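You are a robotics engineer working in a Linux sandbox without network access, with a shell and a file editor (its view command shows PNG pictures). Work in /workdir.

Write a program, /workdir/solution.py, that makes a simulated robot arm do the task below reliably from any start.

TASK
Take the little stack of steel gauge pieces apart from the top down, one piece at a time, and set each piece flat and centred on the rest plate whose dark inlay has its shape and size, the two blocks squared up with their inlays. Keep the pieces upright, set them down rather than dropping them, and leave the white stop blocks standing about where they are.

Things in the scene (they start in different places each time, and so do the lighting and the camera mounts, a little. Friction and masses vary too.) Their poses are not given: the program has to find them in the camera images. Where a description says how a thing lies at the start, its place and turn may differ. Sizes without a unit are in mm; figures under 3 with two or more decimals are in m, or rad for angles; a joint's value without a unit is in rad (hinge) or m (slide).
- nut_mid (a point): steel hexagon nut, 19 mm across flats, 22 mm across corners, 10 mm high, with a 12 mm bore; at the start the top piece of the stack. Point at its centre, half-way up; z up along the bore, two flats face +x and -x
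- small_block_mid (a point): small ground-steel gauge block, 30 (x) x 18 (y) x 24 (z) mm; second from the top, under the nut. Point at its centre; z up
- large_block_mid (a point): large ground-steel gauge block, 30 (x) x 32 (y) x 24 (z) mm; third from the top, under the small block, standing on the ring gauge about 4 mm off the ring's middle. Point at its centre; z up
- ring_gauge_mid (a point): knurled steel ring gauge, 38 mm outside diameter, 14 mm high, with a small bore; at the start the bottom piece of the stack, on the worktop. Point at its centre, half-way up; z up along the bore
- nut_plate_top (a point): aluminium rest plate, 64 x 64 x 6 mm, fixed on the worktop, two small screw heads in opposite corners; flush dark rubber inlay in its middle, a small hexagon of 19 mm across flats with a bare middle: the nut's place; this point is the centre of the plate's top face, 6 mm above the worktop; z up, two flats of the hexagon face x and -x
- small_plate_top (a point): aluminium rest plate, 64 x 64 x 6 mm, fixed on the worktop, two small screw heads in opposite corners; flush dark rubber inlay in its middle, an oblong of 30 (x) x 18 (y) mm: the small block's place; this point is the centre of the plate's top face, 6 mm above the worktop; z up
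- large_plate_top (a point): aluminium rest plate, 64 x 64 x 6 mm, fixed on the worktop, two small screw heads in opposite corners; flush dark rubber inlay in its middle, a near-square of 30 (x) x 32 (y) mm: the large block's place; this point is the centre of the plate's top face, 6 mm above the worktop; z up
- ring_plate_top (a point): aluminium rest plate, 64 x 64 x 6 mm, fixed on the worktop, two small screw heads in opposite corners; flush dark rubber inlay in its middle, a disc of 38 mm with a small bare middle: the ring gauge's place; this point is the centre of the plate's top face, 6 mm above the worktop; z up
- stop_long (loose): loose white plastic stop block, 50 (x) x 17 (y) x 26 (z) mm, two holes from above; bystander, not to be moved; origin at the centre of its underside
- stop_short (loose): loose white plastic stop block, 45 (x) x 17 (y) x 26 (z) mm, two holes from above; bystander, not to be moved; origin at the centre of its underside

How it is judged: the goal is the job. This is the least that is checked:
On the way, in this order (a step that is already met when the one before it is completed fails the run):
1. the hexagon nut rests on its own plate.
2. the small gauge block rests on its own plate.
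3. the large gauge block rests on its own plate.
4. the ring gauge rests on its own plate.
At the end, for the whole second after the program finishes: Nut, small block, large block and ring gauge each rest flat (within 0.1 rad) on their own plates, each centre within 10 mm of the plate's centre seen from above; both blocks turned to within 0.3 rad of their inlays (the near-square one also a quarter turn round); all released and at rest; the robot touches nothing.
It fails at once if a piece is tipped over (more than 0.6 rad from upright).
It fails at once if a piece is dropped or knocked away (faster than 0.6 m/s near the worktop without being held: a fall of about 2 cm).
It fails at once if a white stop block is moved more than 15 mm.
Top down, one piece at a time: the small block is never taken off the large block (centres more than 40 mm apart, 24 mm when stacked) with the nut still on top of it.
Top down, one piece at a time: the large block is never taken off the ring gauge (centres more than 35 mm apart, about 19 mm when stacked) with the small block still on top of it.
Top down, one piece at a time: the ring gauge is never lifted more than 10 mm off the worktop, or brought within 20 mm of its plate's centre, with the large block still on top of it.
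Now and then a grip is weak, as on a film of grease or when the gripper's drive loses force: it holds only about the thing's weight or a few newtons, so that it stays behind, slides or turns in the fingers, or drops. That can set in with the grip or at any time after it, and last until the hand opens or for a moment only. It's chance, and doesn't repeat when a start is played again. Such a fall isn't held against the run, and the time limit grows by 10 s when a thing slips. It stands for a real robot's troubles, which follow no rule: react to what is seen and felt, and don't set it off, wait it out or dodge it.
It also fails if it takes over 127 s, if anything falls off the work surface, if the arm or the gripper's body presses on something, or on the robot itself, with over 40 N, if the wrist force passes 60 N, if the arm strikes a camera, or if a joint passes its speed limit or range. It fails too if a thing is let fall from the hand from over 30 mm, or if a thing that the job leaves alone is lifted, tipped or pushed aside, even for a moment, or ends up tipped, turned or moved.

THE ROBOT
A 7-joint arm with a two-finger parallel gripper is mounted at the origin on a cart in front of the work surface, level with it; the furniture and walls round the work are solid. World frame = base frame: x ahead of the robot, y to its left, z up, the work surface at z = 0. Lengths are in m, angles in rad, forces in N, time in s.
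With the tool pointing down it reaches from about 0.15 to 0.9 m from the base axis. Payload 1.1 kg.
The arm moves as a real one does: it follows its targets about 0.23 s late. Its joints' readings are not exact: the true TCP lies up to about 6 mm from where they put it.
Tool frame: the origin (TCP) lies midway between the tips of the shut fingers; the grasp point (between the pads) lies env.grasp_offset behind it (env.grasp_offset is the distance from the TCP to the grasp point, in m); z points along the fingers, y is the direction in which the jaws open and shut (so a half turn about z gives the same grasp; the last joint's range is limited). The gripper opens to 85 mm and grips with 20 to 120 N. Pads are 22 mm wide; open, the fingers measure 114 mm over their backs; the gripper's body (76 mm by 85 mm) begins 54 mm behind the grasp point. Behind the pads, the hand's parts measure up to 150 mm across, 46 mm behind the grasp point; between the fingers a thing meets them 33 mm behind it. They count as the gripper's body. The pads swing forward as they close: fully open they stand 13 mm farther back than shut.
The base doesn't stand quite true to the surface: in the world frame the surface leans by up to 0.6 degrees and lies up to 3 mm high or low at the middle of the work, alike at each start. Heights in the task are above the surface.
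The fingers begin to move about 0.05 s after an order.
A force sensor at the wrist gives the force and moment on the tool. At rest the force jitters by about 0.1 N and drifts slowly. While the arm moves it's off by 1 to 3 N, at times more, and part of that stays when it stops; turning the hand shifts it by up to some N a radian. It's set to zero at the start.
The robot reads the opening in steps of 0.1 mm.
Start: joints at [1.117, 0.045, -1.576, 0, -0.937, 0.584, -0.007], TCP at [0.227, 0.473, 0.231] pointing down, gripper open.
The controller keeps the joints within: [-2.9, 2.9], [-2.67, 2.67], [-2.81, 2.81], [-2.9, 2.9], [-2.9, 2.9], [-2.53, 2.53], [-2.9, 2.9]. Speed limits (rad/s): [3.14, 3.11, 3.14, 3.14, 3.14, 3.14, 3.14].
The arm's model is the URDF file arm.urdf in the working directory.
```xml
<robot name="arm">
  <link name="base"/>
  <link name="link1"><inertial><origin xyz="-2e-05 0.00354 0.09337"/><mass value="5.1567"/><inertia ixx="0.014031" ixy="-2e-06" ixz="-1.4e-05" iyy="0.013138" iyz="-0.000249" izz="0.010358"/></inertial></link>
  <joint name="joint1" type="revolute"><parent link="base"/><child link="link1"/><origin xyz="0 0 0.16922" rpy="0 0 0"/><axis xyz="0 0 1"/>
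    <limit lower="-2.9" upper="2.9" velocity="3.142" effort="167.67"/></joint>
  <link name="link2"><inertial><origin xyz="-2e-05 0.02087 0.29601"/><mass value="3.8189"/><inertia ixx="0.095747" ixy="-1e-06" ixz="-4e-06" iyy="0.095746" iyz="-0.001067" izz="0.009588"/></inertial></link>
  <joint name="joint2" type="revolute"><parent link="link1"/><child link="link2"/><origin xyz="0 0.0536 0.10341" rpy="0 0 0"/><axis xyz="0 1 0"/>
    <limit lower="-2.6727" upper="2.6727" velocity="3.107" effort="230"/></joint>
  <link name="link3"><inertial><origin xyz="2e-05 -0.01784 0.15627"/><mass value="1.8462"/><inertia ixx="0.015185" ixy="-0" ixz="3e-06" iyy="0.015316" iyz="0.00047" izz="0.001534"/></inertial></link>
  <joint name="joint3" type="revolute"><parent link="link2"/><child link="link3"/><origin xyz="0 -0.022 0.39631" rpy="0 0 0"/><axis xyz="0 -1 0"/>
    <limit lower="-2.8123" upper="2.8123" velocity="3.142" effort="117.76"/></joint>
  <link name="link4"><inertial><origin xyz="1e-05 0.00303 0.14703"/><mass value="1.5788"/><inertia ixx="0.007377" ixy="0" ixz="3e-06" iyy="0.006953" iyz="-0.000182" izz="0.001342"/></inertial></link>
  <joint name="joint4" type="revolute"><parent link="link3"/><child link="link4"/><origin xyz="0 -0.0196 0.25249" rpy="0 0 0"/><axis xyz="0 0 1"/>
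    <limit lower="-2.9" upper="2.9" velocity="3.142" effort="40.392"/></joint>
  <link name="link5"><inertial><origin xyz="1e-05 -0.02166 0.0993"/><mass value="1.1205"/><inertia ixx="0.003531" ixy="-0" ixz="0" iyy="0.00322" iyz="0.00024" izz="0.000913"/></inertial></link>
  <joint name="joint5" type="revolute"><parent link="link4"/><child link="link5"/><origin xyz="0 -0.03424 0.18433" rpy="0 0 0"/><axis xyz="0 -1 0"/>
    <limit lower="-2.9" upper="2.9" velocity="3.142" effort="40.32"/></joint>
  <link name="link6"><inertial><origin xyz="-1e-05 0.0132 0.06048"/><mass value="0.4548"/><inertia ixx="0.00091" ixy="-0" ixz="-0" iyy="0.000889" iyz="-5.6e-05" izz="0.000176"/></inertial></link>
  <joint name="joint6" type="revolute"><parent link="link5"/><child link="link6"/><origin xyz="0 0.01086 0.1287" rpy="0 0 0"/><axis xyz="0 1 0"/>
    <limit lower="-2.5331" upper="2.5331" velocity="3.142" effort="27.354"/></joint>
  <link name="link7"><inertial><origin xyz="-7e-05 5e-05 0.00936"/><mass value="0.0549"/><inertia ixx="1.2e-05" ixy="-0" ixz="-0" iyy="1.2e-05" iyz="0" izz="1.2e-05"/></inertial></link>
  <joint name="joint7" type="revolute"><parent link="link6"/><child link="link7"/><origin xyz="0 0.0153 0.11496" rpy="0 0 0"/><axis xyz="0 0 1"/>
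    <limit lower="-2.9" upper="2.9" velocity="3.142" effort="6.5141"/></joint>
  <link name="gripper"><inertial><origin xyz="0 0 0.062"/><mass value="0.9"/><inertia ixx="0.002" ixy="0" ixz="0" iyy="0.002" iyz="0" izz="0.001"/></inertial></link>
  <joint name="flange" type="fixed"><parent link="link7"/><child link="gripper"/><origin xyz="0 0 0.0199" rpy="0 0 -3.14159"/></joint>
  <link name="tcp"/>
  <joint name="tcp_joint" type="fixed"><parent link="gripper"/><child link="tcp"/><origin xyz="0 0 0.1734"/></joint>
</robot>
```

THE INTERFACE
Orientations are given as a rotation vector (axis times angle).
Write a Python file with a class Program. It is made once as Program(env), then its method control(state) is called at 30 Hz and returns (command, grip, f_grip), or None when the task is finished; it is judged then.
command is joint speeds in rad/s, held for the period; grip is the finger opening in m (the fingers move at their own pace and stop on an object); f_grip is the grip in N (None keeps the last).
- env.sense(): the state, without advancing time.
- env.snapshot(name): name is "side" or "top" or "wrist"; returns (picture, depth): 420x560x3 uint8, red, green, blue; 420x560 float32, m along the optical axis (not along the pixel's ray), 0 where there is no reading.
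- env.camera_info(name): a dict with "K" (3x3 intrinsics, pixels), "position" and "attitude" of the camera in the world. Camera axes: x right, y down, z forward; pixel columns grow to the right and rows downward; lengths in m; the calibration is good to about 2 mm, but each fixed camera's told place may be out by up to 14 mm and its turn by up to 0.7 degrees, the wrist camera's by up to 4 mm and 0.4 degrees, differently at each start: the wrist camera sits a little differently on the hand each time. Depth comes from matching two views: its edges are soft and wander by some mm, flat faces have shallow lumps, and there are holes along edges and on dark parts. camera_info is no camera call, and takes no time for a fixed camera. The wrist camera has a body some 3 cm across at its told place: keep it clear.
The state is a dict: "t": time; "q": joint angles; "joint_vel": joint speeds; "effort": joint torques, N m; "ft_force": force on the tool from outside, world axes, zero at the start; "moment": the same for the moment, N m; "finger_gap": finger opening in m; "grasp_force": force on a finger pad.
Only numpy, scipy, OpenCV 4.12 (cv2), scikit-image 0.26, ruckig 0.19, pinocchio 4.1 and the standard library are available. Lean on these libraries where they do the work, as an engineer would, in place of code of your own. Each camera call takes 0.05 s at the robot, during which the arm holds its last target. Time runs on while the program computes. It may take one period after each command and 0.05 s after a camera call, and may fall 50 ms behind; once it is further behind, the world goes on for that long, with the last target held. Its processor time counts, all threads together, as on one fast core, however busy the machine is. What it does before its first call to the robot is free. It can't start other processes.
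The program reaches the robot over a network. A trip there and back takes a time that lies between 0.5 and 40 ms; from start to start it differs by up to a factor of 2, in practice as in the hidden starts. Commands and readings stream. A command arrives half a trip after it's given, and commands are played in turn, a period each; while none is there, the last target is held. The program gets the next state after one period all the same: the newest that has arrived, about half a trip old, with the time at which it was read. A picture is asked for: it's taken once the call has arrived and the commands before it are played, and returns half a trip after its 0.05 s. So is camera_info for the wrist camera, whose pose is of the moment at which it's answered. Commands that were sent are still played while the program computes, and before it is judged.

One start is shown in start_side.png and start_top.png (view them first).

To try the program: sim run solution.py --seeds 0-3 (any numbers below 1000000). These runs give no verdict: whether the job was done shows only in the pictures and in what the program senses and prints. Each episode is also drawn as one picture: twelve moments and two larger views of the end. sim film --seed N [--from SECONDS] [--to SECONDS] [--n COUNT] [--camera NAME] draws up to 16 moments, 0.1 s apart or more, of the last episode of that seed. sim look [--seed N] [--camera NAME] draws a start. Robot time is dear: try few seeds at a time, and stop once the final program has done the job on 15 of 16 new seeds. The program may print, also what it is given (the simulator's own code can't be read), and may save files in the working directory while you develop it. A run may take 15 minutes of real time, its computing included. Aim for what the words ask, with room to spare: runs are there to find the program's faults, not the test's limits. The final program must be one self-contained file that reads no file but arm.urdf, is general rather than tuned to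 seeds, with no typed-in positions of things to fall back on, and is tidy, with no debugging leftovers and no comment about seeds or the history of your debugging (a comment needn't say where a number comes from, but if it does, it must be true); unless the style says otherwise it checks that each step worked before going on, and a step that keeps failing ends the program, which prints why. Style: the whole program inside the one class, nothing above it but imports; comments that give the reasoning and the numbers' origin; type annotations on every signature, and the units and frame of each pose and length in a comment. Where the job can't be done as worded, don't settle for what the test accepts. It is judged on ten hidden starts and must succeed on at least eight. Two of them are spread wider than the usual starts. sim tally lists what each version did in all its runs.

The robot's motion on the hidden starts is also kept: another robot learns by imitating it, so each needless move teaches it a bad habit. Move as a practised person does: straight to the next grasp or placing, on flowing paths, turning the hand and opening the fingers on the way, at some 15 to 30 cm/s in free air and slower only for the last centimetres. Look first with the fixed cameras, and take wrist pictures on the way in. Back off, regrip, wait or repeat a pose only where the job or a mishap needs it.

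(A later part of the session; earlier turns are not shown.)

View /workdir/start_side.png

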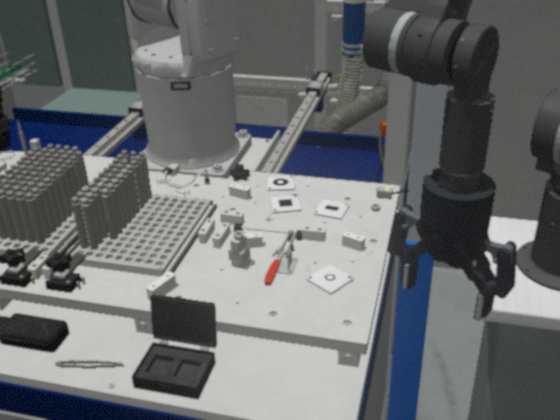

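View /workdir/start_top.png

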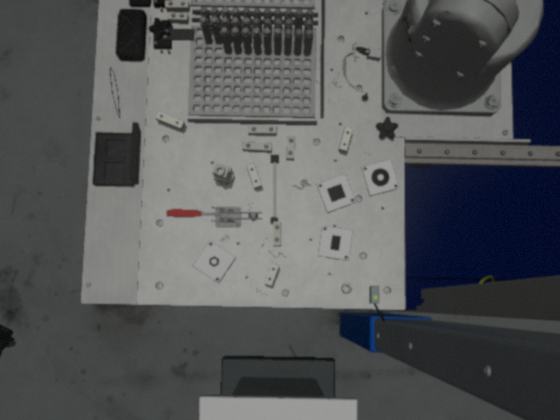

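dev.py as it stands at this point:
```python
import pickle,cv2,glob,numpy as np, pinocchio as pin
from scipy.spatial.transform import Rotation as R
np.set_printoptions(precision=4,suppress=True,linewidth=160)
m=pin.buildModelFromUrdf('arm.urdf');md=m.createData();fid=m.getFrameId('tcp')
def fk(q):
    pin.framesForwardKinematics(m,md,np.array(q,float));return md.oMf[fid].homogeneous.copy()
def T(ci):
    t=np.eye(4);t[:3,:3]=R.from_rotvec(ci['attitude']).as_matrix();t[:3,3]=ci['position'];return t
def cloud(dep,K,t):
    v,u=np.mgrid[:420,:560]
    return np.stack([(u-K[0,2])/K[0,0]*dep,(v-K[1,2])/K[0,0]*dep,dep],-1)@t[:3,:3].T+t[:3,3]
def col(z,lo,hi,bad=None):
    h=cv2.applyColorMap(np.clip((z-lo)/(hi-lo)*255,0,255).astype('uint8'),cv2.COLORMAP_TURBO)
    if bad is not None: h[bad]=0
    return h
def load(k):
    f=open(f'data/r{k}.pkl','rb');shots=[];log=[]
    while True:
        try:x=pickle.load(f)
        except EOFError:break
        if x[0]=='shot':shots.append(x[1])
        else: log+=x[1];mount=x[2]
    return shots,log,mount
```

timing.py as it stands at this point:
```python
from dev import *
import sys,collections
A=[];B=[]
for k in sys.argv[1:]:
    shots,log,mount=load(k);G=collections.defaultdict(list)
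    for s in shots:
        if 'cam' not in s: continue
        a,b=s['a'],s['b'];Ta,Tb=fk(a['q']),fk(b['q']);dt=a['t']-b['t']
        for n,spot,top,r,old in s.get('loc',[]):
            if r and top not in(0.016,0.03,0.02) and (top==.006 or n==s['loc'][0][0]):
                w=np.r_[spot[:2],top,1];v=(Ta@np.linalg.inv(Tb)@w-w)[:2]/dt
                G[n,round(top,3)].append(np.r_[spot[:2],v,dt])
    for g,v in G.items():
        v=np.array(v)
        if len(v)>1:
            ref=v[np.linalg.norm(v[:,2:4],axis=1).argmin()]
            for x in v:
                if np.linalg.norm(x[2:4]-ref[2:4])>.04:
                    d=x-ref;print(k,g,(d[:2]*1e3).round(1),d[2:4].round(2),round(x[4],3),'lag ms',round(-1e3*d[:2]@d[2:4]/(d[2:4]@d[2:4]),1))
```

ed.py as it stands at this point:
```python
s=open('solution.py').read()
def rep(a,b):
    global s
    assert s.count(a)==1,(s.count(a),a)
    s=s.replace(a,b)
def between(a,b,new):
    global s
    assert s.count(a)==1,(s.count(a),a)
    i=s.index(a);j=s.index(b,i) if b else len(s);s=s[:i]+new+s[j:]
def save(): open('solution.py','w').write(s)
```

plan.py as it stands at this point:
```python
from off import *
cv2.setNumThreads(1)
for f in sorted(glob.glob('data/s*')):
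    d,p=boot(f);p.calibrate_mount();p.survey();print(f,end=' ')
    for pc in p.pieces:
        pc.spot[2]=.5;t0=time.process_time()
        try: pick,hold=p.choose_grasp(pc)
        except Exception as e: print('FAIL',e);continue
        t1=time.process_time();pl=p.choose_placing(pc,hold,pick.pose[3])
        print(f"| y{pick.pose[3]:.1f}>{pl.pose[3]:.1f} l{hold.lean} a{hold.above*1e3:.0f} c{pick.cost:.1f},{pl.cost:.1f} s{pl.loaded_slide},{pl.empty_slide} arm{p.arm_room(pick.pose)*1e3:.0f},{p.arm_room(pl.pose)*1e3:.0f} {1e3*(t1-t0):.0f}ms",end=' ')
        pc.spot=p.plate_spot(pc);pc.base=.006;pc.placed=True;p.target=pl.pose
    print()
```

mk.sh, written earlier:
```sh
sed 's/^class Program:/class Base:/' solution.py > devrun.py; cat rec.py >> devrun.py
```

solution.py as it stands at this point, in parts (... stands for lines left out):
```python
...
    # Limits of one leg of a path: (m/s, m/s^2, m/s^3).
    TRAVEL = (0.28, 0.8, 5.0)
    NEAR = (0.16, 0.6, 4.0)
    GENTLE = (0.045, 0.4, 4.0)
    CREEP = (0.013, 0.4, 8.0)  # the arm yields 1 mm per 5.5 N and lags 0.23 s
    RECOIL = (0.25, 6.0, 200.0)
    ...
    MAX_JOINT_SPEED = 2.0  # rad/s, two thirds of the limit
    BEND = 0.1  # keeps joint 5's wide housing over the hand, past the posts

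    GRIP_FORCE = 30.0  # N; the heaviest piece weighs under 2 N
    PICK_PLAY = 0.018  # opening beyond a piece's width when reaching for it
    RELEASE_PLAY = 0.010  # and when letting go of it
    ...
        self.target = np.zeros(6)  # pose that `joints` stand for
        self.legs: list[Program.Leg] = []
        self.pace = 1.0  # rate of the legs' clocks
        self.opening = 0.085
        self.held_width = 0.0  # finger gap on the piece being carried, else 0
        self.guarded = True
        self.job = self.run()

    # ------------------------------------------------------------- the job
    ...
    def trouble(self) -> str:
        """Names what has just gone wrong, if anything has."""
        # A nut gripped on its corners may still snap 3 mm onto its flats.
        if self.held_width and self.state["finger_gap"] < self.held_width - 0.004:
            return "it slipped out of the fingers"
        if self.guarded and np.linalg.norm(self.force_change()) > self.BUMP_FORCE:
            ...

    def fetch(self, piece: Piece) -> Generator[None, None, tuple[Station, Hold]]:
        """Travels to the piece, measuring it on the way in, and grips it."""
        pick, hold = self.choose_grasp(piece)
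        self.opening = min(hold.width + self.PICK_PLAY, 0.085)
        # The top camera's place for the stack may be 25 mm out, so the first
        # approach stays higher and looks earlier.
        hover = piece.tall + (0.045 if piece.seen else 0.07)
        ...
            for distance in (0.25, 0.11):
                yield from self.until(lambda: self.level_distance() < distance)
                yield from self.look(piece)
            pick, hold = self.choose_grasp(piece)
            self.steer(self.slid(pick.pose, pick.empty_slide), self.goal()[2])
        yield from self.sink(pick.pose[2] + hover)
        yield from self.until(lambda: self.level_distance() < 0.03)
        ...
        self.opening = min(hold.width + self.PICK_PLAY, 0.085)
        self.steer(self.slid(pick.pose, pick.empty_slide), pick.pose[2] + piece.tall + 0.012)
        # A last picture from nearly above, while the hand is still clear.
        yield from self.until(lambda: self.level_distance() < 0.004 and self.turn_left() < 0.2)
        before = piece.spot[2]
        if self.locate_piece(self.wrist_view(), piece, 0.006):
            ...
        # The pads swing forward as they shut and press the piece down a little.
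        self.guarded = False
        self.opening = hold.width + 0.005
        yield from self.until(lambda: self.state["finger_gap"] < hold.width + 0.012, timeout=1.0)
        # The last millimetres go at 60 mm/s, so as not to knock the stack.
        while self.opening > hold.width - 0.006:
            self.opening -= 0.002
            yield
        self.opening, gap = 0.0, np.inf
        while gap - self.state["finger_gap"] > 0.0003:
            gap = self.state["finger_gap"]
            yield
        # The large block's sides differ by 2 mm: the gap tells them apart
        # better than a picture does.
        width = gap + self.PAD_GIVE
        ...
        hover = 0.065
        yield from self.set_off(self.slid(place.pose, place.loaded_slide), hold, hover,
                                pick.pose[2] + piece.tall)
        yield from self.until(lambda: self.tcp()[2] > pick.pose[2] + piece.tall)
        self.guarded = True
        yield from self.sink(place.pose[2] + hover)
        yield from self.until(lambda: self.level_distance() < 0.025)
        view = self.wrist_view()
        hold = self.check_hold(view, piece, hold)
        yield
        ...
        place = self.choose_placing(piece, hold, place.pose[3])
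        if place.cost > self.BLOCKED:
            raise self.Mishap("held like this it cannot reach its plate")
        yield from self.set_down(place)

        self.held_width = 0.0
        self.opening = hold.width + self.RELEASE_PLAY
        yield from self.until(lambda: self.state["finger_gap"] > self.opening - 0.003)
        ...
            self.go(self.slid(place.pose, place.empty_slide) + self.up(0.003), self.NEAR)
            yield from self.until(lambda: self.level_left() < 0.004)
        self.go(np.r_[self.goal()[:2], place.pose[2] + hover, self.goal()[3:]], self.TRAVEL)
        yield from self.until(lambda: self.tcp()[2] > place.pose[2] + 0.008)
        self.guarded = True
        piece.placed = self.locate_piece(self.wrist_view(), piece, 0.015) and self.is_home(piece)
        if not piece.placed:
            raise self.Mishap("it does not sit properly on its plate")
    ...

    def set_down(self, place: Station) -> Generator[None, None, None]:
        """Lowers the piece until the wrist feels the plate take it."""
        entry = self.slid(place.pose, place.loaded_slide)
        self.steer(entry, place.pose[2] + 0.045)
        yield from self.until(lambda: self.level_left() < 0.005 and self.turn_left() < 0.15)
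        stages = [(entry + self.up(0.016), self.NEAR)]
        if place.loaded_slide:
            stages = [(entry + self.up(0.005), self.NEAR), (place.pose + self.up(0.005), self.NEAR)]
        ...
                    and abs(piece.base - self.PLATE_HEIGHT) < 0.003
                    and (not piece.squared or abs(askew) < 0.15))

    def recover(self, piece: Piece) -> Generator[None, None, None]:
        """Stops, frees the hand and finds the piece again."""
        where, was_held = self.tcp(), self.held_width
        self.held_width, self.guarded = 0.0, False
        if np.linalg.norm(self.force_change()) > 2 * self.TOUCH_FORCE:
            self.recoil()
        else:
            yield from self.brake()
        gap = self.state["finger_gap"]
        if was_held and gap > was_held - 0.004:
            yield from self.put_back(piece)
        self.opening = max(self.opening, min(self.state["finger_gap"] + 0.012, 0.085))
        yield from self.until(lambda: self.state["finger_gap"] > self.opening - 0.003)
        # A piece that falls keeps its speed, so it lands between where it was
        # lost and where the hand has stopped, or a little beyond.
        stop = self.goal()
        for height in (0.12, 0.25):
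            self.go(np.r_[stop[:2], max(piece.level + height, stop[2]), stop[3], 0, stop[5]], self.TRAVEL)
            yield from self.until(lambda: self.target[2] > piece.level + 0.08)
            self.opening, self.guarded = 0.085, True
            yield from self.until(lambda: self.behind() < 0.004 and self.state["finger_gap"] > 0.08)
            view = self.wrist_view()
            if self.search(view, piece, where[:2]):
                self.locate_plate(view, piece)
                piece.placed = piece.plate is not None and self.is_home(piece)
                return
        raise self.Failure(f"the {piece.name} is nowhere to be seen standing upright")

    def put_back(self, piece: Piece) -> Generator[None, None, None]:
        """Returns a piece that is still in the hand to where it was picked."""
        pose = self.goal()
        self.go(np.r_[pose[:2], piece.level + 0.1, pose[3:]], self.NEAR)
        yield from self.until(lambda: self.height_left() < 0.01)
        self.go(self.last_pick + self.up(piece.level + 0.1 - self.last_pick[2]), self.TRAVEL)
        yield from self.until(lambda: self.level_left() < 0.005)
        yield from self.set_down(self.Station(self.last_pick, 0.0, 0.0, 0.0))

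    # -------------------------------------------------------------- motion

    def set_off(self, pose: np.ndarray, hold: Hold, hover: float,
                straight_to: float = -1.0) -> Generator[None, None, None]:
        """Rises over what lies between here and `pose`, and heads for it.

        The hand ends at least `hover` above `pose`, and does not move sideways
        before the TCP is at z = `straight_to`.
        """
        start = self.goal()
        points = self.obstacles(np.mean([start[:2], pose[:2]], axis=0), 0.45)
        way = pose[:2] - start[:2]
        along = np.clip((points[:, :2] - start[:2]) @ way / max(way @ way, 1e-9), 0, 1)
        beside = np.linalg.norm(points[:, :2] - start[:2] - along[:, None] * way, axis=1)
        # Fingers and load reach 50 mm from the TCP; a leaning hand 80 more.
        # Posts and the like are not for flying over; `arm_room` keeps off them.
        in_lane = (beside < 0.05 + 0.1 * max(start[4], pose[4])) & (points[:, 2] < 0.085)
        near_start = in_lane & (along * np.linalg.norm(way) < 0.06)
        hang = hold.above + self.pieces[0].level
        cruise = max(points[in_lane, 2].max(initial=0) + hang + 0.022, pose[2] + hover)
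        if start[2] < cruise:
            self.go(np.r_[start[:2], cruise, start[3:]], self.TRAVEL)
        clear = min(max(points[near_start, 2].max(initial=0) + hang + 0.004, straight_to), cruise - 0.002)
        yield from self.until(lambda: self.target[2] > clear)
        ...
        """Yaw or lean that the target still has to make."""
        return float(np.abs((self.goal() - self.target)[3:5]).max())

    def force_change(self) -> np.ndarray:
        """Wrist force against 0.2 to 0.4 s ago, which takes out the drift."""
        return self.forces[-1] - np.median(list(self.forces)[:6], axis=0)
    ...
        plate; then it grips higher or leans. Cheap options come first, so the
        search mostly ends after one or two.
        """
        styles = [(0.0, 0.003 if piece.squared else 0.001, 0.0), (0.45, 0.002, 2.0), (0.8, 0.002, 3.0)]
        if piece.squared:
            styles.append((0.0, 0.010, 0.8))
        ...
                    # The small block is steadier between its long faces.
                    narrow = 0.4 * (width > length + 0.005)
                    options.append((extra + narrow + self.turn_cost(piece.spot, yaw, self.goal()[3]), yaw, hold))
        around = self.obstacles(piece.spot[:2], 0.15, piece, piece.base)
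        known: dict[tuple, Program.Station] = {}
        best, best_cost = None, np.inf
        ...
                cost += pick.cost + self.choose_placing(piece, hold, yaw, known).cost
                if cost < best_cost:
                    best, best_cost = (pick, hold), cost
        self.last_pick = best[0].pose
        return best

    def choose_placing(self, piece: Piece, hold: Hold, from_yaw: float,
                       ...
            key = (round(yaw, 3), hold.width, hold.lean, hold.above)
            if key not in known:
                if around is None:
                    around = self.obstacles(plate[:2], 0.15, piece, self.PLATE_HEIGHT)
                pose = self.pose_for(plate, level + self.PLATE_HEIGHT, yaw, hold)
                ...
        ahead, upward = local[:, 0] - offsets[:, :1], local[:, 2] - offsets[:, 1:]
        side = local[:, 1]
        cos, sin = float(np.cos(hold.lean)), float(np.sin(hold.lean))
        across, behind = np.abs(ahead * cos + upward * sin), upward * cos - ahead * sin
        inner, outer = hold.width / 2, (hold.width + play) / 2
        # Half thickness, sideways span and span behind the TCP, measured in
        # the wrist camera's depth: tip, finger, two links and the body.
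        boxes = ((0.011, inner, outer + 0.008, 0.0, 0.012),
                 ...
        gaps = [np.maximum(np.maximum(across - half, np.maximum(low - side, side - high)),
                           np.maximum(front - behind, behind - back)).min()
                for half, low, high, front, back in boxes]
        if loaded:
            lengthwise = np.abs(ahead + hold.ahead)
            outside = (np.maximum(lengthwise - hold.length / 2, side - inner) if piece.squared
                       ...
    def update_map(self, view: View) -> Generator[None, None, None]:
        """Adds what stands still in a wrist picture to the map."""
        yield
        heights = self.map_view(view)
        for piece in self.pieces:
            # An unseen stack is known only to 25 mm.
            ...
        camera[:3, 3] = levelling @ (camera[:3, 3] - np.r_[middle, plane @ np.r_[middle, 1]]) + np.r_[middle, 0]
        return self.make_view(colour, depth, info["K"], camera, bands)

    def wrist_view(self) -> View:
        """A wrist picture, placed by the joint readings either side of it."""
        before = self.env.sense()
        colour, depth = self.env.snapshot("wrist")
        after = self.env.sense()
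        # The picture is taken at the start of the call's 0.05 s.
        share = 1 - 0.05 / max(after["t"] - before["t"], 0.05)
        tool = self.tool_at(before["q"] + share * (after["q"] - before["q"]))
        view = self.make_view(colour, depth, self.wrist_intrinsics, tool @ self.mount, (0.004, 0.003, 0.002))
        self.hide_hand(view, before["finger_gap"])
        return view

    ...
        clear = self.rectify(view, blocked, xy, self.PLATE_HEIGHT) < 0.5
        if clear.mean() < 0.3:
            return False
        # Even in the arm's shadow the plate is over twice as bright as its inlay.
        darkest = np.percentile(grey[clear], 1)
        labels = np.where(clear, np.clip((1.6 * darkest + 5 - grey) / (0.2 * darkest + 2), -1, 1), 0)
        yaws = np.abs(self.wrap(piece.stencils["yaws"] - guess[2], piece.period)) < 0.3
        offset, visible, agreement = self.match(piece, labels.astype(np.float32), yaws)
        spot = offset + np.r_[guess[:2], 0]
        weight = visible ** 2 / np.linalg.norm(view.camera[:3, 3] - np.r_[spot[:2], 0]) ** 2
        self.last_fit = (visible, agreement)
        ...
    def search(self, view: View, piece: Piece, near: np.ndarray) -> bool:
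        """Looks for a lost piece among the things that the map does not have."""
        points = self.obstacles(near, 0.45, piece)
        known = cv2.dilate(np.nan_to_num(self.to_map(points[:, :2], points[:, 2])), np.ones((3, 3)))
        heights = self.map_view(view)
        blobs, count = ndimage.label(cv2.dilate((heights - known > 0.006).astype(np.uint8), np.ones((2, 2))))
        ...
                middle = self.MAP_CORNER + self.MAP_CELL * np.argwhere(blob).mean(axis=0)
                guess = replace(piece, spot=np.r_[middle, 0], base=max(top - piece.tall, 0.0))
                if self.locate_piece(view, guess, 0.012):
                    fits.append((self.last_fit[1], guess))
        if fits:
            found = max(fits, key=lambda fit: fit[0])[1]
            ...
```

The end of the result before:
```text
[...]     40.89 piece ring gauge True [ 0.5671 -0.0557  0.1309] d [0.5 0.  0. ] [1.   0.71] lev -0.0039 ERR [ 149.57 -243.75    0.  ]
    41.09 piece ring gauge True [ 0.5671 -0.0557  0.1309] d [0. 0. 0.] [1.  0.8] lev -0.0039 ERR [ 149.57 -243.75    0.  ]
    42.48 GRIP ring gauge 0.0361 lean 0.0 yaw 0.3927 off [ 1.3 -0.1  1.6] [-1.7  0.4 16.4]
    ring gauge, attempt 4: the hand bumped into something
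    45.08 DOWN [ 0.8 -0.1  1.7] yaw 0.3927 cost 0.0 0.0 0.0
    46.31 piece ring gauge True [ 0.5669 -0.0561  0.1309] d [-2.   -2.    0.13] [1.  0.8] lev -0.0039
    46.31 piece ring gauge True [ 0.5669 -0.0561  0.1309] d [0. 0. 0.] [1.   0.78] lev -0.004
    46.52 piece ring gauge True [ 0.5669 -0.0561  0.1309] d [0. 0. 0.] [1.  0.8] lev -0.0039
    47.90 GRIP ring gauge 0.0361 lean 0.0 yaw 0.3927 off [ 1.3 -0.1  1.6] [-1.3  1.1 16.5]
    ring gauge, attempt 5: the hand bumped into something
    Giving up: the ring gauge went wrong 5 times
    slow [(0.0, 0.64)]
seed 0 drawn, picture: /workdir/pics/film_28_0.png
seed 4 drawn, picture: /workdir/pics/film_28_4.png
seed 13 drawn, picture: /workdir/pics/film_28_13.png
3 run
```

```bash
cd /workdir; python - <<'E'
from dev import *
import solution
p=solution.Program(None);o=[]
for k,c,ts in ((36432,(.449,.242),(52,55)),(36432,(.579,-.079),(24,24.3)),(35797,(.541,.22),(18,20.5))):
  shots,log,mount=load(k)
  for s in shots:
    if 'cam' in s and ts[0]<s['b']['t']<ts[1]:
        v=p.make_view(*s['pic'],s['K'],s['cam'],(.004,.003,.002))
        g=np.nan_to_num(p.rectify(v,v.grey,np.array(c)+p.grid(.045,.0003),.006));o.append(g.astype('uint8'));print(np.percentile(g[90:210,90:210],[1,10,30,50,70,90]))
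cv2.imwrite('pics/a.png',np.hstack(o))
E
python timing.py 36432 35862 35797
```

View /workdir/pics/a.png

```text
[ 14.5468  19.5115  36.3771  64.3682  90.3587 223.4793]
[ 13.3359  17.6658  22.1992  35.6924  70.8812 226.9186]
[  9.9453  14.1718  17.1152  20.0449  50.7654 218.8359]
[ 25.492   38.0155  68.0404  88.6958 105.1503 107.918 ]
[ 42.0166  44.8533  47.625   50.0386  72.157  183.0742]
36432 ('nut', 0.072) [ 4.1 -2.6] [ 0.06 -0.27] 0.058 lag ms -12.6
36432 ('nut', 0.072) [ 3.1 -0.6] [ 0.04 -0.14] 0.05 lag ms -10.2
36432 ('nut', 0.072) [-1.  0.] [-0.1   0.01] 0.058 lag ms -9.7
36432 ('nut', 0.006) [ 0.  -1.5] [-0.11 -0.15] 0.05 lag ms -6.5
36432 ('small block', 0.062) [-2.  1.] [-0.12  0.01] 0.058 lag ms -16.8
36432 ('large block', 0.038) [-1. -1.] [-0.07 -0.12] 0.058 lag ms -10.1
36432 ('large block', 0.006) [ 0.  -2.5] [-0.18 -0.23] 0.058 lag ms -6.7
36432 ('ring gauge', 0.014) [-0.1 -2.6] [-0.13 -0.07] 0.058 lag ms -8.8
35862 ('nut', 0.072) [-1.  1.] [ 0.1  -0.24] 0.05 lag ms 5.1
35862 ('nut', 0.072) [0.  0.5] [ 0.09 -0.1 ] 0.05 lag ms 2.9
35862 ('nut', 0.006) [ 0.5 -1. ] [-0.04 -0.02] 0.05 lag ms 2.5
35862 ('small block', 0.062) [0.  0.5] [-0.01  0.15] 0.05 lag ms -3.4
35862 ('large block', 0.038) [0.  1.5] [-0.05  0.14] 0.058 lag ms -9.6
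35862 ('ring gauge', 0.014) [-2.  -0.3] [-0.08  0.12] 0.058 lag ms -6.5
35797 ('nut', 0.072) [-1.5  1. ] [ 0.08 -0.24] 0.05 lag ms 5.8
35797 ('nut', 0.072) [-0.5  0. ] [ 0.03 -0.1 ] 0.05 lag ms 1.5
35797 ('small block', 0.006) [-0.5  0. ] [ 0.02 -0.04] 0.05 lag ms 4.3
35797 ('small block', 0.006) [0. 0.] [0.06 0.25] 0.05 lag ms 0.0
35797 ('small block', 0.062) [0.  0.5] [0.06 0.14] 0.05 lag ms -3.0
35797 ('large block', 0.038) [0. 0.] [-0.07  0.11] 0.05 lag ms 0.0
35797 ('ring gauge', 0.014) [-2.4  1.1] [ 0.01 -0.16] 0.058 lag ms 8.0
```

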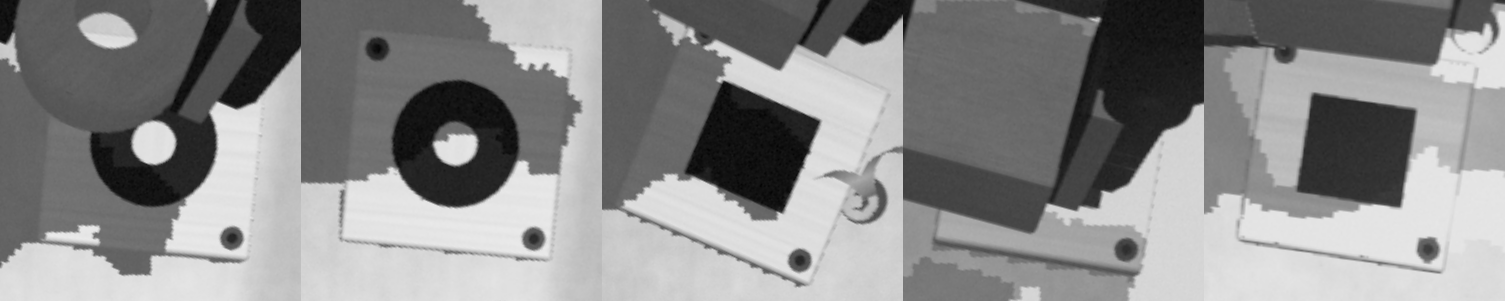

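```bash
cd /workdir; python - <<'E'
from ed import *
between("    def wrist_view","        view = self.make_view(colour, depth, self.wrist_intrinsics",'''    def wrist_view(self) -> View:
        """A wrist picture; it is taken as the call starts, so the newest joints place it."""
        state = self.env.sense()
        colour, depth = self.env.snapshot("wrist")
        tool = self.tool_at(state["q"])
''')
rep('before["finger_gap"]','state["finger_gap"]')
between("        # Even in the arm's shadow","        spot = offset + np.r_[guess","""        # The arm's shadow takes half to two thirds of the light and may cross
        # the inlay, so no one threshold parts rubber from metal: try a few.
        darkest = np.percentile(grey[clear], 1) + 3
        yaws = np.abs(self.wrap(piece.stencils["yaws"] - guess[2], piece.period)) < 0.2
        fits = [self.match(piece, np.where(clear, np.clip(8 - 8 * grey / limit, -1, 1), 0).astype(np.float32), yaws)
                for limit in darkest * np.array([1.5, 2.1, 2.9], np.float32)]
        offset, visible, agreement = max(fits, key=lambda fit: fit[1] * fit[2])
""")
rep("""        yield from self.until(lambda: self.tcp()[2] > pick.pose[2] + piece.tall)
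        self.guarded = True
""","""        yield from self.until(lambda: self.tcp()[2] > pick.pose[2] + 0.005)
        self.start_guarding()
        self.station = place
""")
rep("""place.pose[2] + 0.008)
        self.guarded = True
""","""place.pose[2] + 0.008)
        self.start_guarding()
""")
rep("""    def force_change(self)""",'''    def start_guarding(self) -> None:
        """Watches for bumps again, forgetting the forces of the last contact."""
        self.forces.extend([self.forces[-1]] * self.forces.maxlen)
        self.guarded = True

    def force_change(self)''')
rep("""        yield from self.until(lambda: self.level_distance() < 0.025)
        view""","""        # The load hides what lies behind the TCP, so a plate not seen yet has
        # to come level with it first.
        heading = np.array([np.cos(place.pose[3]), np.sin(place.pose[3]), 0])
        yield from self.until(lambda: self.level_distance() < 0.03 and (
            piece.plate is not None or (self.goal()[:3] - self.tcp()) @ heading > -0.004))
        view""")
rep("""        yield from self.set_down(place)

""","""        yield from self.set_down(place)

""")
rep("""        entry = self.slid(place.pose, place.loaded_slide)
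""","""        self.station = place
        entry = self.slid(place.pose, place.loaded_slide)
""")
rep("""        pick, hold = self.choose_grasp(piece)
        if pick.cost""","""        pick, hold = self.choose_grasp(piece)
        self.pick = self.station = pick
        if pick.cost""")
rep("        self.last_pick = best[0].pose\n","")
rep("""        self.guarded = True
        self.job""","""        self.guarded = True  # an unexpected force ends the attempt
        self.pick: Program.Station | None = None  # of the latest grasp
        self.station: Program.Station | None = None  # being entered or left
        self.job""")
rep("self.level_distance() < 0.004 and self.turn_left() < 0.2","self.level_distance() < 0.008 and self.turn_left() < 0.2")
rep("GENTLE = (0.045,","GENTLE = (0.03,")
rep("self.up(0.016), self.NEAR","self.up(0.012), self.NEAR")
rep("GRIP_FORCE = 30.0","GRIP_FORCE = 25.0")
between("    def recover(","    # -------------------------------------------------------------- motion",'''    def recover(self, piece: Piece) -> Generator[None, None, None]:
        """Stops, frees the hand and finds the piece again."""
        where, was_held = self.tcp(), self.held_width
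        self.held_width, self.guarded = 0.0, False
        if self.level_left() < 0.02 or np.linalg.norm(self.force_change()) > 2 * self.TOUCH_FORCE:
            self.recoil()
        else:
            yield from self.brake()
        # Fingers that stop short still hold the piece: never open them in the air.
        if was_held and (yield from self.settled_gap()) > 0.005:
            yield from self.put_back()
            where = self.tcp()
        self.opening = min(max(piece.faces[:, 1].max(), self.state["finger_gap"]) + self.RELEASE_PLAY, 0.085)
        yield from self.until(lambda: self.state["finger_gap"] > self.opening - 0.003, timeout=1.0)
        yield from self.climb_out(loaded=False)
        # A piece that falls keeps its speed, so it lands between where it was
        # lost and where the hand has stopped, or a little beyond.
        stop = self.goal()
        self.opening = 0.085  # out of the picture
        for height in (0.11, 0.22):
            self.go(np.r_[(stop[:2] + where[:2]) / 2, piece.level + height, stop[3], 0, self.BEND], self.TRAVEL)
            yield from self.until(lambda: self.behind() < 0.005 and self.state["finger_gap"] > 0.075)
            view = self.wrist_view()
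            if self.search(view, piece, where[:2]):
                piece.placed = piece.plate is not None and self.is_home(piece)
                return
        raise self.Failure(f"the {piece.name} is nowhere to be seen standing upright")

    def climb_out(self, loaded: bool) -> Generator[None, None, None]:
        """Rises clear of the worktop's things, first leaving any overhang."""
        pose, station = self.goal(), self.station
        if station is not None and np.linalg.norm(pose[:3] - station.pose[:3]) < 0.06:
            pose[:2] = self.slid(station.pose, station.loaded_slide if loaded else station.empty_slide)[:2]
            if np.linalg.norm(pose[:2] - self.goal()[:2]) > 0.01:
                self.go(pose + self.up(0.002), self.NEAR)
                yield from self.until(lambda: self.level_left() < 0.004)
        clear = self.pieces[0].level + 0.1
        self.go(self.goal() + self.up(max(clear - self.goal()[2], 0)), self.TRAVEL)
        yield from self.until(lambda: self.target[2] > clear - 0.015)
        self.start_guarding()

    def put_back(self) -> Generator[None, None, None]:
        """Returns a piece that is still in the hand to where it was picked."""
        self.held_width = self.state["finger_gap"]
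        yield from self.climb_out(loaded=True)
        self.steer(self.slid(self.pick.pose, self.pick.loaded_slide), self.goal()[2])
        yield from self.until(lambda: self.level_left() < 0.02)
        yield from self.set_down(self.pick)
        self.held_width = 0.0

    def settled_gap(self) -> Generator[None, None, float]:
        """Waits until the shutting fingers have stopped, and gives their gap."""
        gap = np.inf
        while gap - self.state["finger_gap"] > 0.0003:
            gap = self.state["finger_gap"]
            yield
        return self.state["finger_gap"]

''')
rep('''        self.opening, gap = 0.0, np.inf
        while gap - self.state["finger_gap"] > 0.0003:
            gap = self.state["finger_gap"]
            yield
''','''        self.opening = 0.0
        gap = yield from self.settled_gap()
''')
rep("(0.45, 0.002, 2.0), (0.8, 0.002, 3.0)]","(0.45, 0.002, 2.0), (-0.45, 0.002, 2.0),\n                  (0.8, 0.002, 3.0), (-0.7, 0.002, 3.0)]")
rep("0.1 * max(start[4], pose[4])","0.1 * max(abs(start[4]), abs(pose[4]))")
import ed
ed.s=ed.s.replace("[:2], 0.15, piece","[:2], 0.18, piece")
rep("""        across, behind = np.abs(ahead * cos + upward * sin), upward * cos - ahead * sin
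""","""        across, behind = ahead * cos + upward * sin, upward * cos - ahead * sin
""")
between("        # Half thickness, sideways","        if loaded:",'''        # Middle and half thickness along the tool's x, sideways span and span
        # behind the TCP: tip, finger and two links as the wrist camera's depth
        # has them, then the body and the camera.
        boxes = ((0, 0.011, inner, outer + 0.008, 0.0, 0.012),
                 (0, 0.0135, inner, outer + 0.015, 0.010, 0.048),
                 (0, 0.015, inner - 0.002, outer + 0.036, 0.047, 0.060),
                 (0, 0.020, inner - 0.008, outer + 0.048, 0.058, 0.075),
                 (0, 0.038, -1.0, 0.065, 0.072, 1.0),
                 (0.073, 0.025, -1.0, 0.035, 0.12, 0.17))
        gaps = [np.maximum(np.maximum(np.abs(across - middle) - half, np.maximum(low - side, side - high)),
                           np.maximum(front - behind, behind - back)).min()
                for middle, half, low, high, front, back in boxes]
''')
between("        known = cv2.dilate(np.nan_to_num(self.to_map","        heights = self.map_view","""        known = np.fmax(self.to_map(points[:, :2], points[:, 2]), self.fine)
        known = cv2.dilate(np.nan_to_num(known), np.ones((3, 3)))
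""")
rep("fits.append((self.last_fit[1], guess))","fits.append((self.last_fit[1] - 4 * np.linalg.norm(middle - near), guess))")
save()
E
OMP_NUM_THREADS=1 OPENBLAS_NUM_THREADS=1 python plan.py | grep -E 's04|s13|s00';sh mk.sh; sim run devrun.py --seeds 13,4
```

```text
data/s00.pkl | y1.0>1.0 l0.0 a1 c0.0,0.1 s0.0,0.0 arm22,69 9ms | y0.5>-0.7 l0.0 a3 c0.0,0.7 s0.0,0.0 arm25,176 8ms | y-1.1>-2.0 l0.0 a3 c0.0,0.7 s0.0,0.0 arm26,127 12ms | y-1.9>-1.3 l0.0 a1 c0.0,0.5 s0.0,0.0 arm26,308 25ms 
data/s04.pkl | y1.0>1.0 l0.0 a1 c0.0,0.2 s0.0,0.0 arm145,54 9ms | y0.5>-0.0 l0.0 a3 c0.0,0.3 s0.0,0.0 arm144,91 7ms | y0.5>-0.1 l-0.45 a7 c0.0,1.3 s0.03,0.03 arm124,197 55ms | y-0.0>-0.0 l0.0 a1 c0.0,0.0 s0.0,0.0 arm145,267 9ms 
data/s13.pkl | y1.0>1.0 l0.0 a1 c0.0,0.1 s0.0,0.0 arm229,119 9ms | y0.5>0.4 l0.0 a3 c0.0,0.1 s0.0,0.0 arm229,59 7ms | y0.5>-0.1 l0.0 a3 c0.0,0.3 s0.0,0.0 arm230,99 7ms | y0.2>1.3 l0.0 a1 c0.0,1.1 s0.03,0.0 arm231,310 59ms 
seed 13: ran (37.34 s, 0.66 s of it while the program computed)
  peaks (forces smoothed over 0.04 s; joint_speed as a share of its limit): {'wrist_N': 18.51, 'joint_speed': 0.33}
  printed:
    file 35862
    1.69 piece nut False [0.447 0.123 0.   ] d [0. 0. 0.] [ 0.68 -1.  ] lev 0.0
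    2.25 piece nut True [0.4385 0.1135 0.1222] d [-8.5  -9.5   0.12] [0.98 0.91] lev -0.001
    2.33 piece small block True [0.439  0.113  2.1203] d [ 0.5 -0.5  2. ] [0.56 0.91] lev -0.001
    2.33  plate ring gauge True d [-3.   8.5  0. ] [0.58 0.98] lev -0.0003
    2.63 piece nut True [0.4395 0.113  0.1222] d [ 1.  -0.5  0. ] [0.96 0.89] lev -0.0014
    2.72 piece small block True [0.44   0.112  2.0944] d [ 1.   -1.   -0.03] [0.58 0.93] lev -0.0014
    2.72  plate nut True d [ 0.5 -4.   0. ] [0.99 0.97] lev -0.0018
    2.98 piece nut True [0.439  0.113  0.0611] d [-0.5   0.   -0.06] [0.99 0.83] lev -0.0015
    4.21 GRIP nut 0.0178 lean 0.0 yaw 0.5847 off [1.1 0.3 1.5] [-0.7 -0.3  8.6]
    5.47 hold (0.0, array([ 0.6, -0.6]), 202)
    5.56  plate nut True d [ 0.5 -1.   0. ] [0.9  0.98] lev -0.0023
    7.03 DOWN [ 1.  -0.1 -0.2] yaw 0.5847 cost 0.04 0.0 0.0
    7.59 piece nut True [ 0.4592 -0.0555  0.0611] d [ 1.   -0.5   3.14] [1.   0.91] lev -0.0024 ERR [ 1.   -0.5  -2.43]
    8.64 piece small block True [0.4395 0.1125 2.1294] d [-0.5   0.5   0.04] [0.97 0.96] lev -0.0016
    8.72 piece large block True [0.4405 0.11   2.2253] d [ 0.5  -2.    0.13] [0.26 0.93] lev -0.0016
    8.86 piece small block True [0.4395 0.1115 2.1294] d [ 0. -1.  0.] [0.96 0.88] lev -0.0015
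    10.08 GRIP small block 0.0295 lean 0.0 yaw 0.5586 off [1.2 0.3 1.6] [-0.9 -0.9 11.2]
    small block, attempt 1: it slipped out of the fingers
    12.02 piece small block True [0.4371 0.1092 2.1644] d [-1.   -2.5   2.16] [0.97 0.91] lev -0.0016
    12.02 piece small block True [0.4371 0.1092 2.1644] d [0. 0. 0.] [0.97 0.92] lev -0.0016
    12.20 piece large block True [0.44   0.1115 0.6545] d [-0.5   1.5  -1.57] [0.44 0.74] lev -0.0016
    12.53 piece small block True [0.4371 0.1092 2.1294] d [ 0.    0.   -0.03] [0.98 0.87] lev -0.0015
    13.72 GRIP small block 0.0295 lean 0.0 yaw 0.5586 off [0.9 0.1 1.4] [-0.7 -0.2 10.1]
    15.72 hold (0.0, array([ 0. , -0.5]), 842)
    15.81  plate small block True d [-0.5  -1.   -0.04] [1.   0.99] lev -0.003
    17.27 DOWN [ 0.8 -0.2  0.1] yaw -1.2131 cost 0.08 0.0 0.0
    17.84 piece small block True [ 0.4731 -0.1641  0.3577] d [0.5  0.5  3.14] [0.99 0.92] lev -0.0033 ERR [0.5 0.5 0. ]
    19.29 piece large block True [0.4395 0.11   2.2603] d [-0.5  -1.5   1.61] [1.   0.91] lev -0.0016
    19.38 piece ring gauge False [0.44   0.1115 0.6545] d [0. 0. 0.] [ 0.1  -0.03] lev -0.001
    19.48 piece large block True [0.44   0.1105 2.2603] d [0.5 0.5 0. ] [0.99 0.86] lev -0.0015
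    20.73 GRIP large block 0.0315 lean 0.0 yaw -0.8813 off [1.3 0.4 1.5] [-1.2 -0.4 10.8]
    22.67 hold (0.0, array([-0.5, -0.3]), 1630)
    22.75  plate large block True d [-1. -1.  0.] [1. 1.] lev -0.0043
    24.25 DOWN [ 0.9 -0.5 -0.2] yaw -0.1309 cost 0.0 0.0 0.0
    24.82 piece large block True [ 0.6098 -0.1603  3.0107] d [ 0.   -0.5   6.28] [1.   0.94] lev -0.0046 ERR [ 0.  -0.5  0. ]
    26.52 piece ring gauge True [0.4375 0.114  0.1309] d [-2.5   2.5  -0.52] [0.86 0.9 ] lev -0.0015
    26.82 piece ring gauge True [0.4395 0.116  0.1309] d [2. 2. 0.] [1.   0.85] lev -0.0016
    27.97 GRIP ring gauge 0.0359 lean 0.0 yaw 0.1309 off [1.1 0.2 1.5] [-0.5 -0.8 18.9]
    ring gauge, attempt 1: it slipped out of the fingers
    29.83 piece ring gauge True [0.436  0.1149 0.1309] d [-2.   -1.5   0.13] [1.   0.86] lev -0.0015 ERR [ -86.54 -120.06    0.13]
    29.83 piece ring gauge True [0.436  0.1149 0.1309] d [0. 0. 0.] [1.   0.84] lev -0.0015 ERR [ -86.54 -120.06    0.13]
    30.29 piece ring gauge True [0.436  0.1149 0.1309] d [0. 0. 0.] [1.   0.83] lev -0.0015 ERR [ -86.54 -120.06    0.13]
    31.51 GRIP ring gauge 0.0361 lean 0.0 yaw 0.3927 off [1.3 0.3 1.5] [-1.4 -0.5 16.8]
    33.01 hold (0.0, array([ 0.1, -0.5]), 1414)
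    33.09  plate ring gauge True d [-1.5  0.5  0. ] [0.72 0.97] lev -0.0021
    34.96 DOWN [1.6 0.8 0.2] yaw 1.1781 cost 0.9 0.03 0.0
    35.52 piece ring gauge True [0.5225 0.2365 0.1309] d [1.5  1.   2.36] [0.99 0.93] lev -0.0021 ERR [1.5  1.   0.13]
    All four pieces rest on their plates.
    slow [(0.0, 0.5), (12.0, 0.1), (24.8, 0.11), (29.8, 0.11)]
seed 4: ran (30.32 s, 0.6 s of it while the program computed)
  peaks (forces smoothed over 0.04 s; joint_speed as a share of its limit): {'wrist_N': 17.87, 'joint_speed': 0.39}
  printed:
    file 35797
    2.48 piece nut False [ 0.555 -0.045  0.   ] d [0. 0. 0.] [0. 0.] lev 0.0
    2.57  plate ring gauge True d [11.5 -4.   0. ] [0.99 0.99] lev -0.0012
    3.03 piece nut True [ 0.5635 -0.0495  0.4014] d [ 8.5 -4.5  0.4] [0.95 0.78] lev -0.0031
    3.12 piece small block True [ 0.5645 -0.0495  1.5799] d [1.   0.   1.18] [0.52 0.9 ] lev -0.0031
    3.45 piece nut True [ 0.5645 -0.0495  0.4276] d [1.   0.   0.03] [0.96 0.73] lev -0.0036
    3.53 piece small block True [ 0.5675 -0.05    1.5449] d [ 3.   -0.5  -0.03] [0.54 0.79] lev -0.0036
    3.53  plate small block True d [ 4.    1.5  -0.03] [0.99 0.95] lev -0.0041
    3.87 piece nut True [ 0.5645 -0.0505  0.3316] d [ 0.  -1.  -0.1] [0.99 0.66] lev -0.0037
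    5.09 GRIP nut 0.0178 lean 0.0 yaw -0.192 off [ 1.  -0.   1.6] [-1.2  0.9  7.2]
    6.46 hold (0.0, array([ 0.3, -1.5]), 181)
    6.54  plate nut True d [ 1. -1.  0.] [0.99 0.99] lev -0.0042
    7.97 DOWN [ 0.8 -0.3  0.3] yaw -0.192 cost 0.0 0.0 0.0
    8.54 piece nut True [ 0.5006 -0.1841  0.4014] d [0.5  0.   3.21] [1.  0.9] lev -0.0045 ERR [ 0.5   0.   -2.35]
    9.53 piece small block True [ 0.5655 -0.0495  1.5708] d [-2.    0.5   0.03] [1.   0.91] lev -0.0038
    9.61 piece large block True [ 0.564  -0.0525  1.5617] d [-3.5  -2.5   0.02] [0.28 0.66] lev -0.0038
    9.61  plate small block True d [0. 0. 0.] [1.   0.96] lev -0.0045
    9.71 piece small block True [ 0.5655 -0.0505  1.5449] d [ 0.   -1.   -0.03] [0.98 0.88] lev -0.0039
    10.96 GRIP small block 0.0295 lean 0.0 yaw -0.0259 off [ 1.1 -0.1  1.7] [-0.9  0.8  8.9]
    12.62 hold (-0.04, array([ 0.8, -0.8]), 826)
    12.71  plate small block True d [ 0.5   0.   -0.01] [1. 1.] lev -0.005
    14.14 DOWN [ 0.8 -0.3  0.1] yaw -1.6058 cost 0.16 0.0 0.0
    14.71 piece small block True [ 0.6232 -0.1383  3.1507] d [ 1.   -0.5   6.33] [0.9  0.94] lev -0.0054 ERR [ 1.   -0.5   3.19]
    15.68 piece large block True [ 0.5645 -0.052   4.6865] d [0.5  0.5  3.12] [0.98 0.9 ] lev -0.0044
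    15.76 piece ring gauge True [ 0.565  -0.0555  0.1309] d [ 1.   -3.   -1.43] [0.33 0.86] lev -0.0045
    15.93 piece large block True [ 0.5645 -0.052   4.6865] d [0. 0. 0.] [0.99 0.92] lev -0.0045
    17.14 GRIP large block 0.0314 lean -0.45 yaw -1.5967 off [ 1.  -0.3  1.5] [-0.6 -0.8  4.9]
    19.07 hold (0.0, array([ 1. , -0.6]), 987)
    19.16  plate large block True d [-0.5   2.5  -0.04] [1.   0.99] lev -0.0042
    20.82 DOWN [ 1.  -0.2  0.3] yaw -0.1659 cost 1.37 0.03 0.03
    21.76 piece large block True [0.5424 0.2206 2.9757] d [2.   0.   6.28] [1.  0.9] lev -0.0045 ERR [2. 0. 0.]
    23.27 piece ring gauge True [ 0.5645 -0.0535  0.1309] d [-0.5  2.   0. ] [1.   0.89] lev -0.0042
    23.43 piece ring gauge True [ 0.567  -0.053   0.1309] d [2.5 0.5 0. ] [1.   0.82] lev -0.0038
    24.62 GRIP ring gauge 0.0362 lean 0.0 yaw 0.1309 off [ 1.1 -0.3  1.7] [-1.3 -0.9 13.7]
    26.38 hold (0.0, array([-1.7, -1. ]), 1327)
    27.93 DOWN [ 0.6  0.5 -0.3] yaw 0.1309 cost 0.01 0.0 0.0
    28.50 piece ring gauge True [0.416  0.188  0.1309] d [-1.5   0.    3.14] [1.  0.9] lev -0.002 ERR [-1.5  0.   0. ]
    All four pieces rest on their plates.
    slow [(0.0, 0.65), (14.7, 0.09)]
seed 4 drawn, picture: /workdir/pics/film_30_4.png
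seed 13 drawn, picture: /workdir/pics/film_30_13.png
2 run
```

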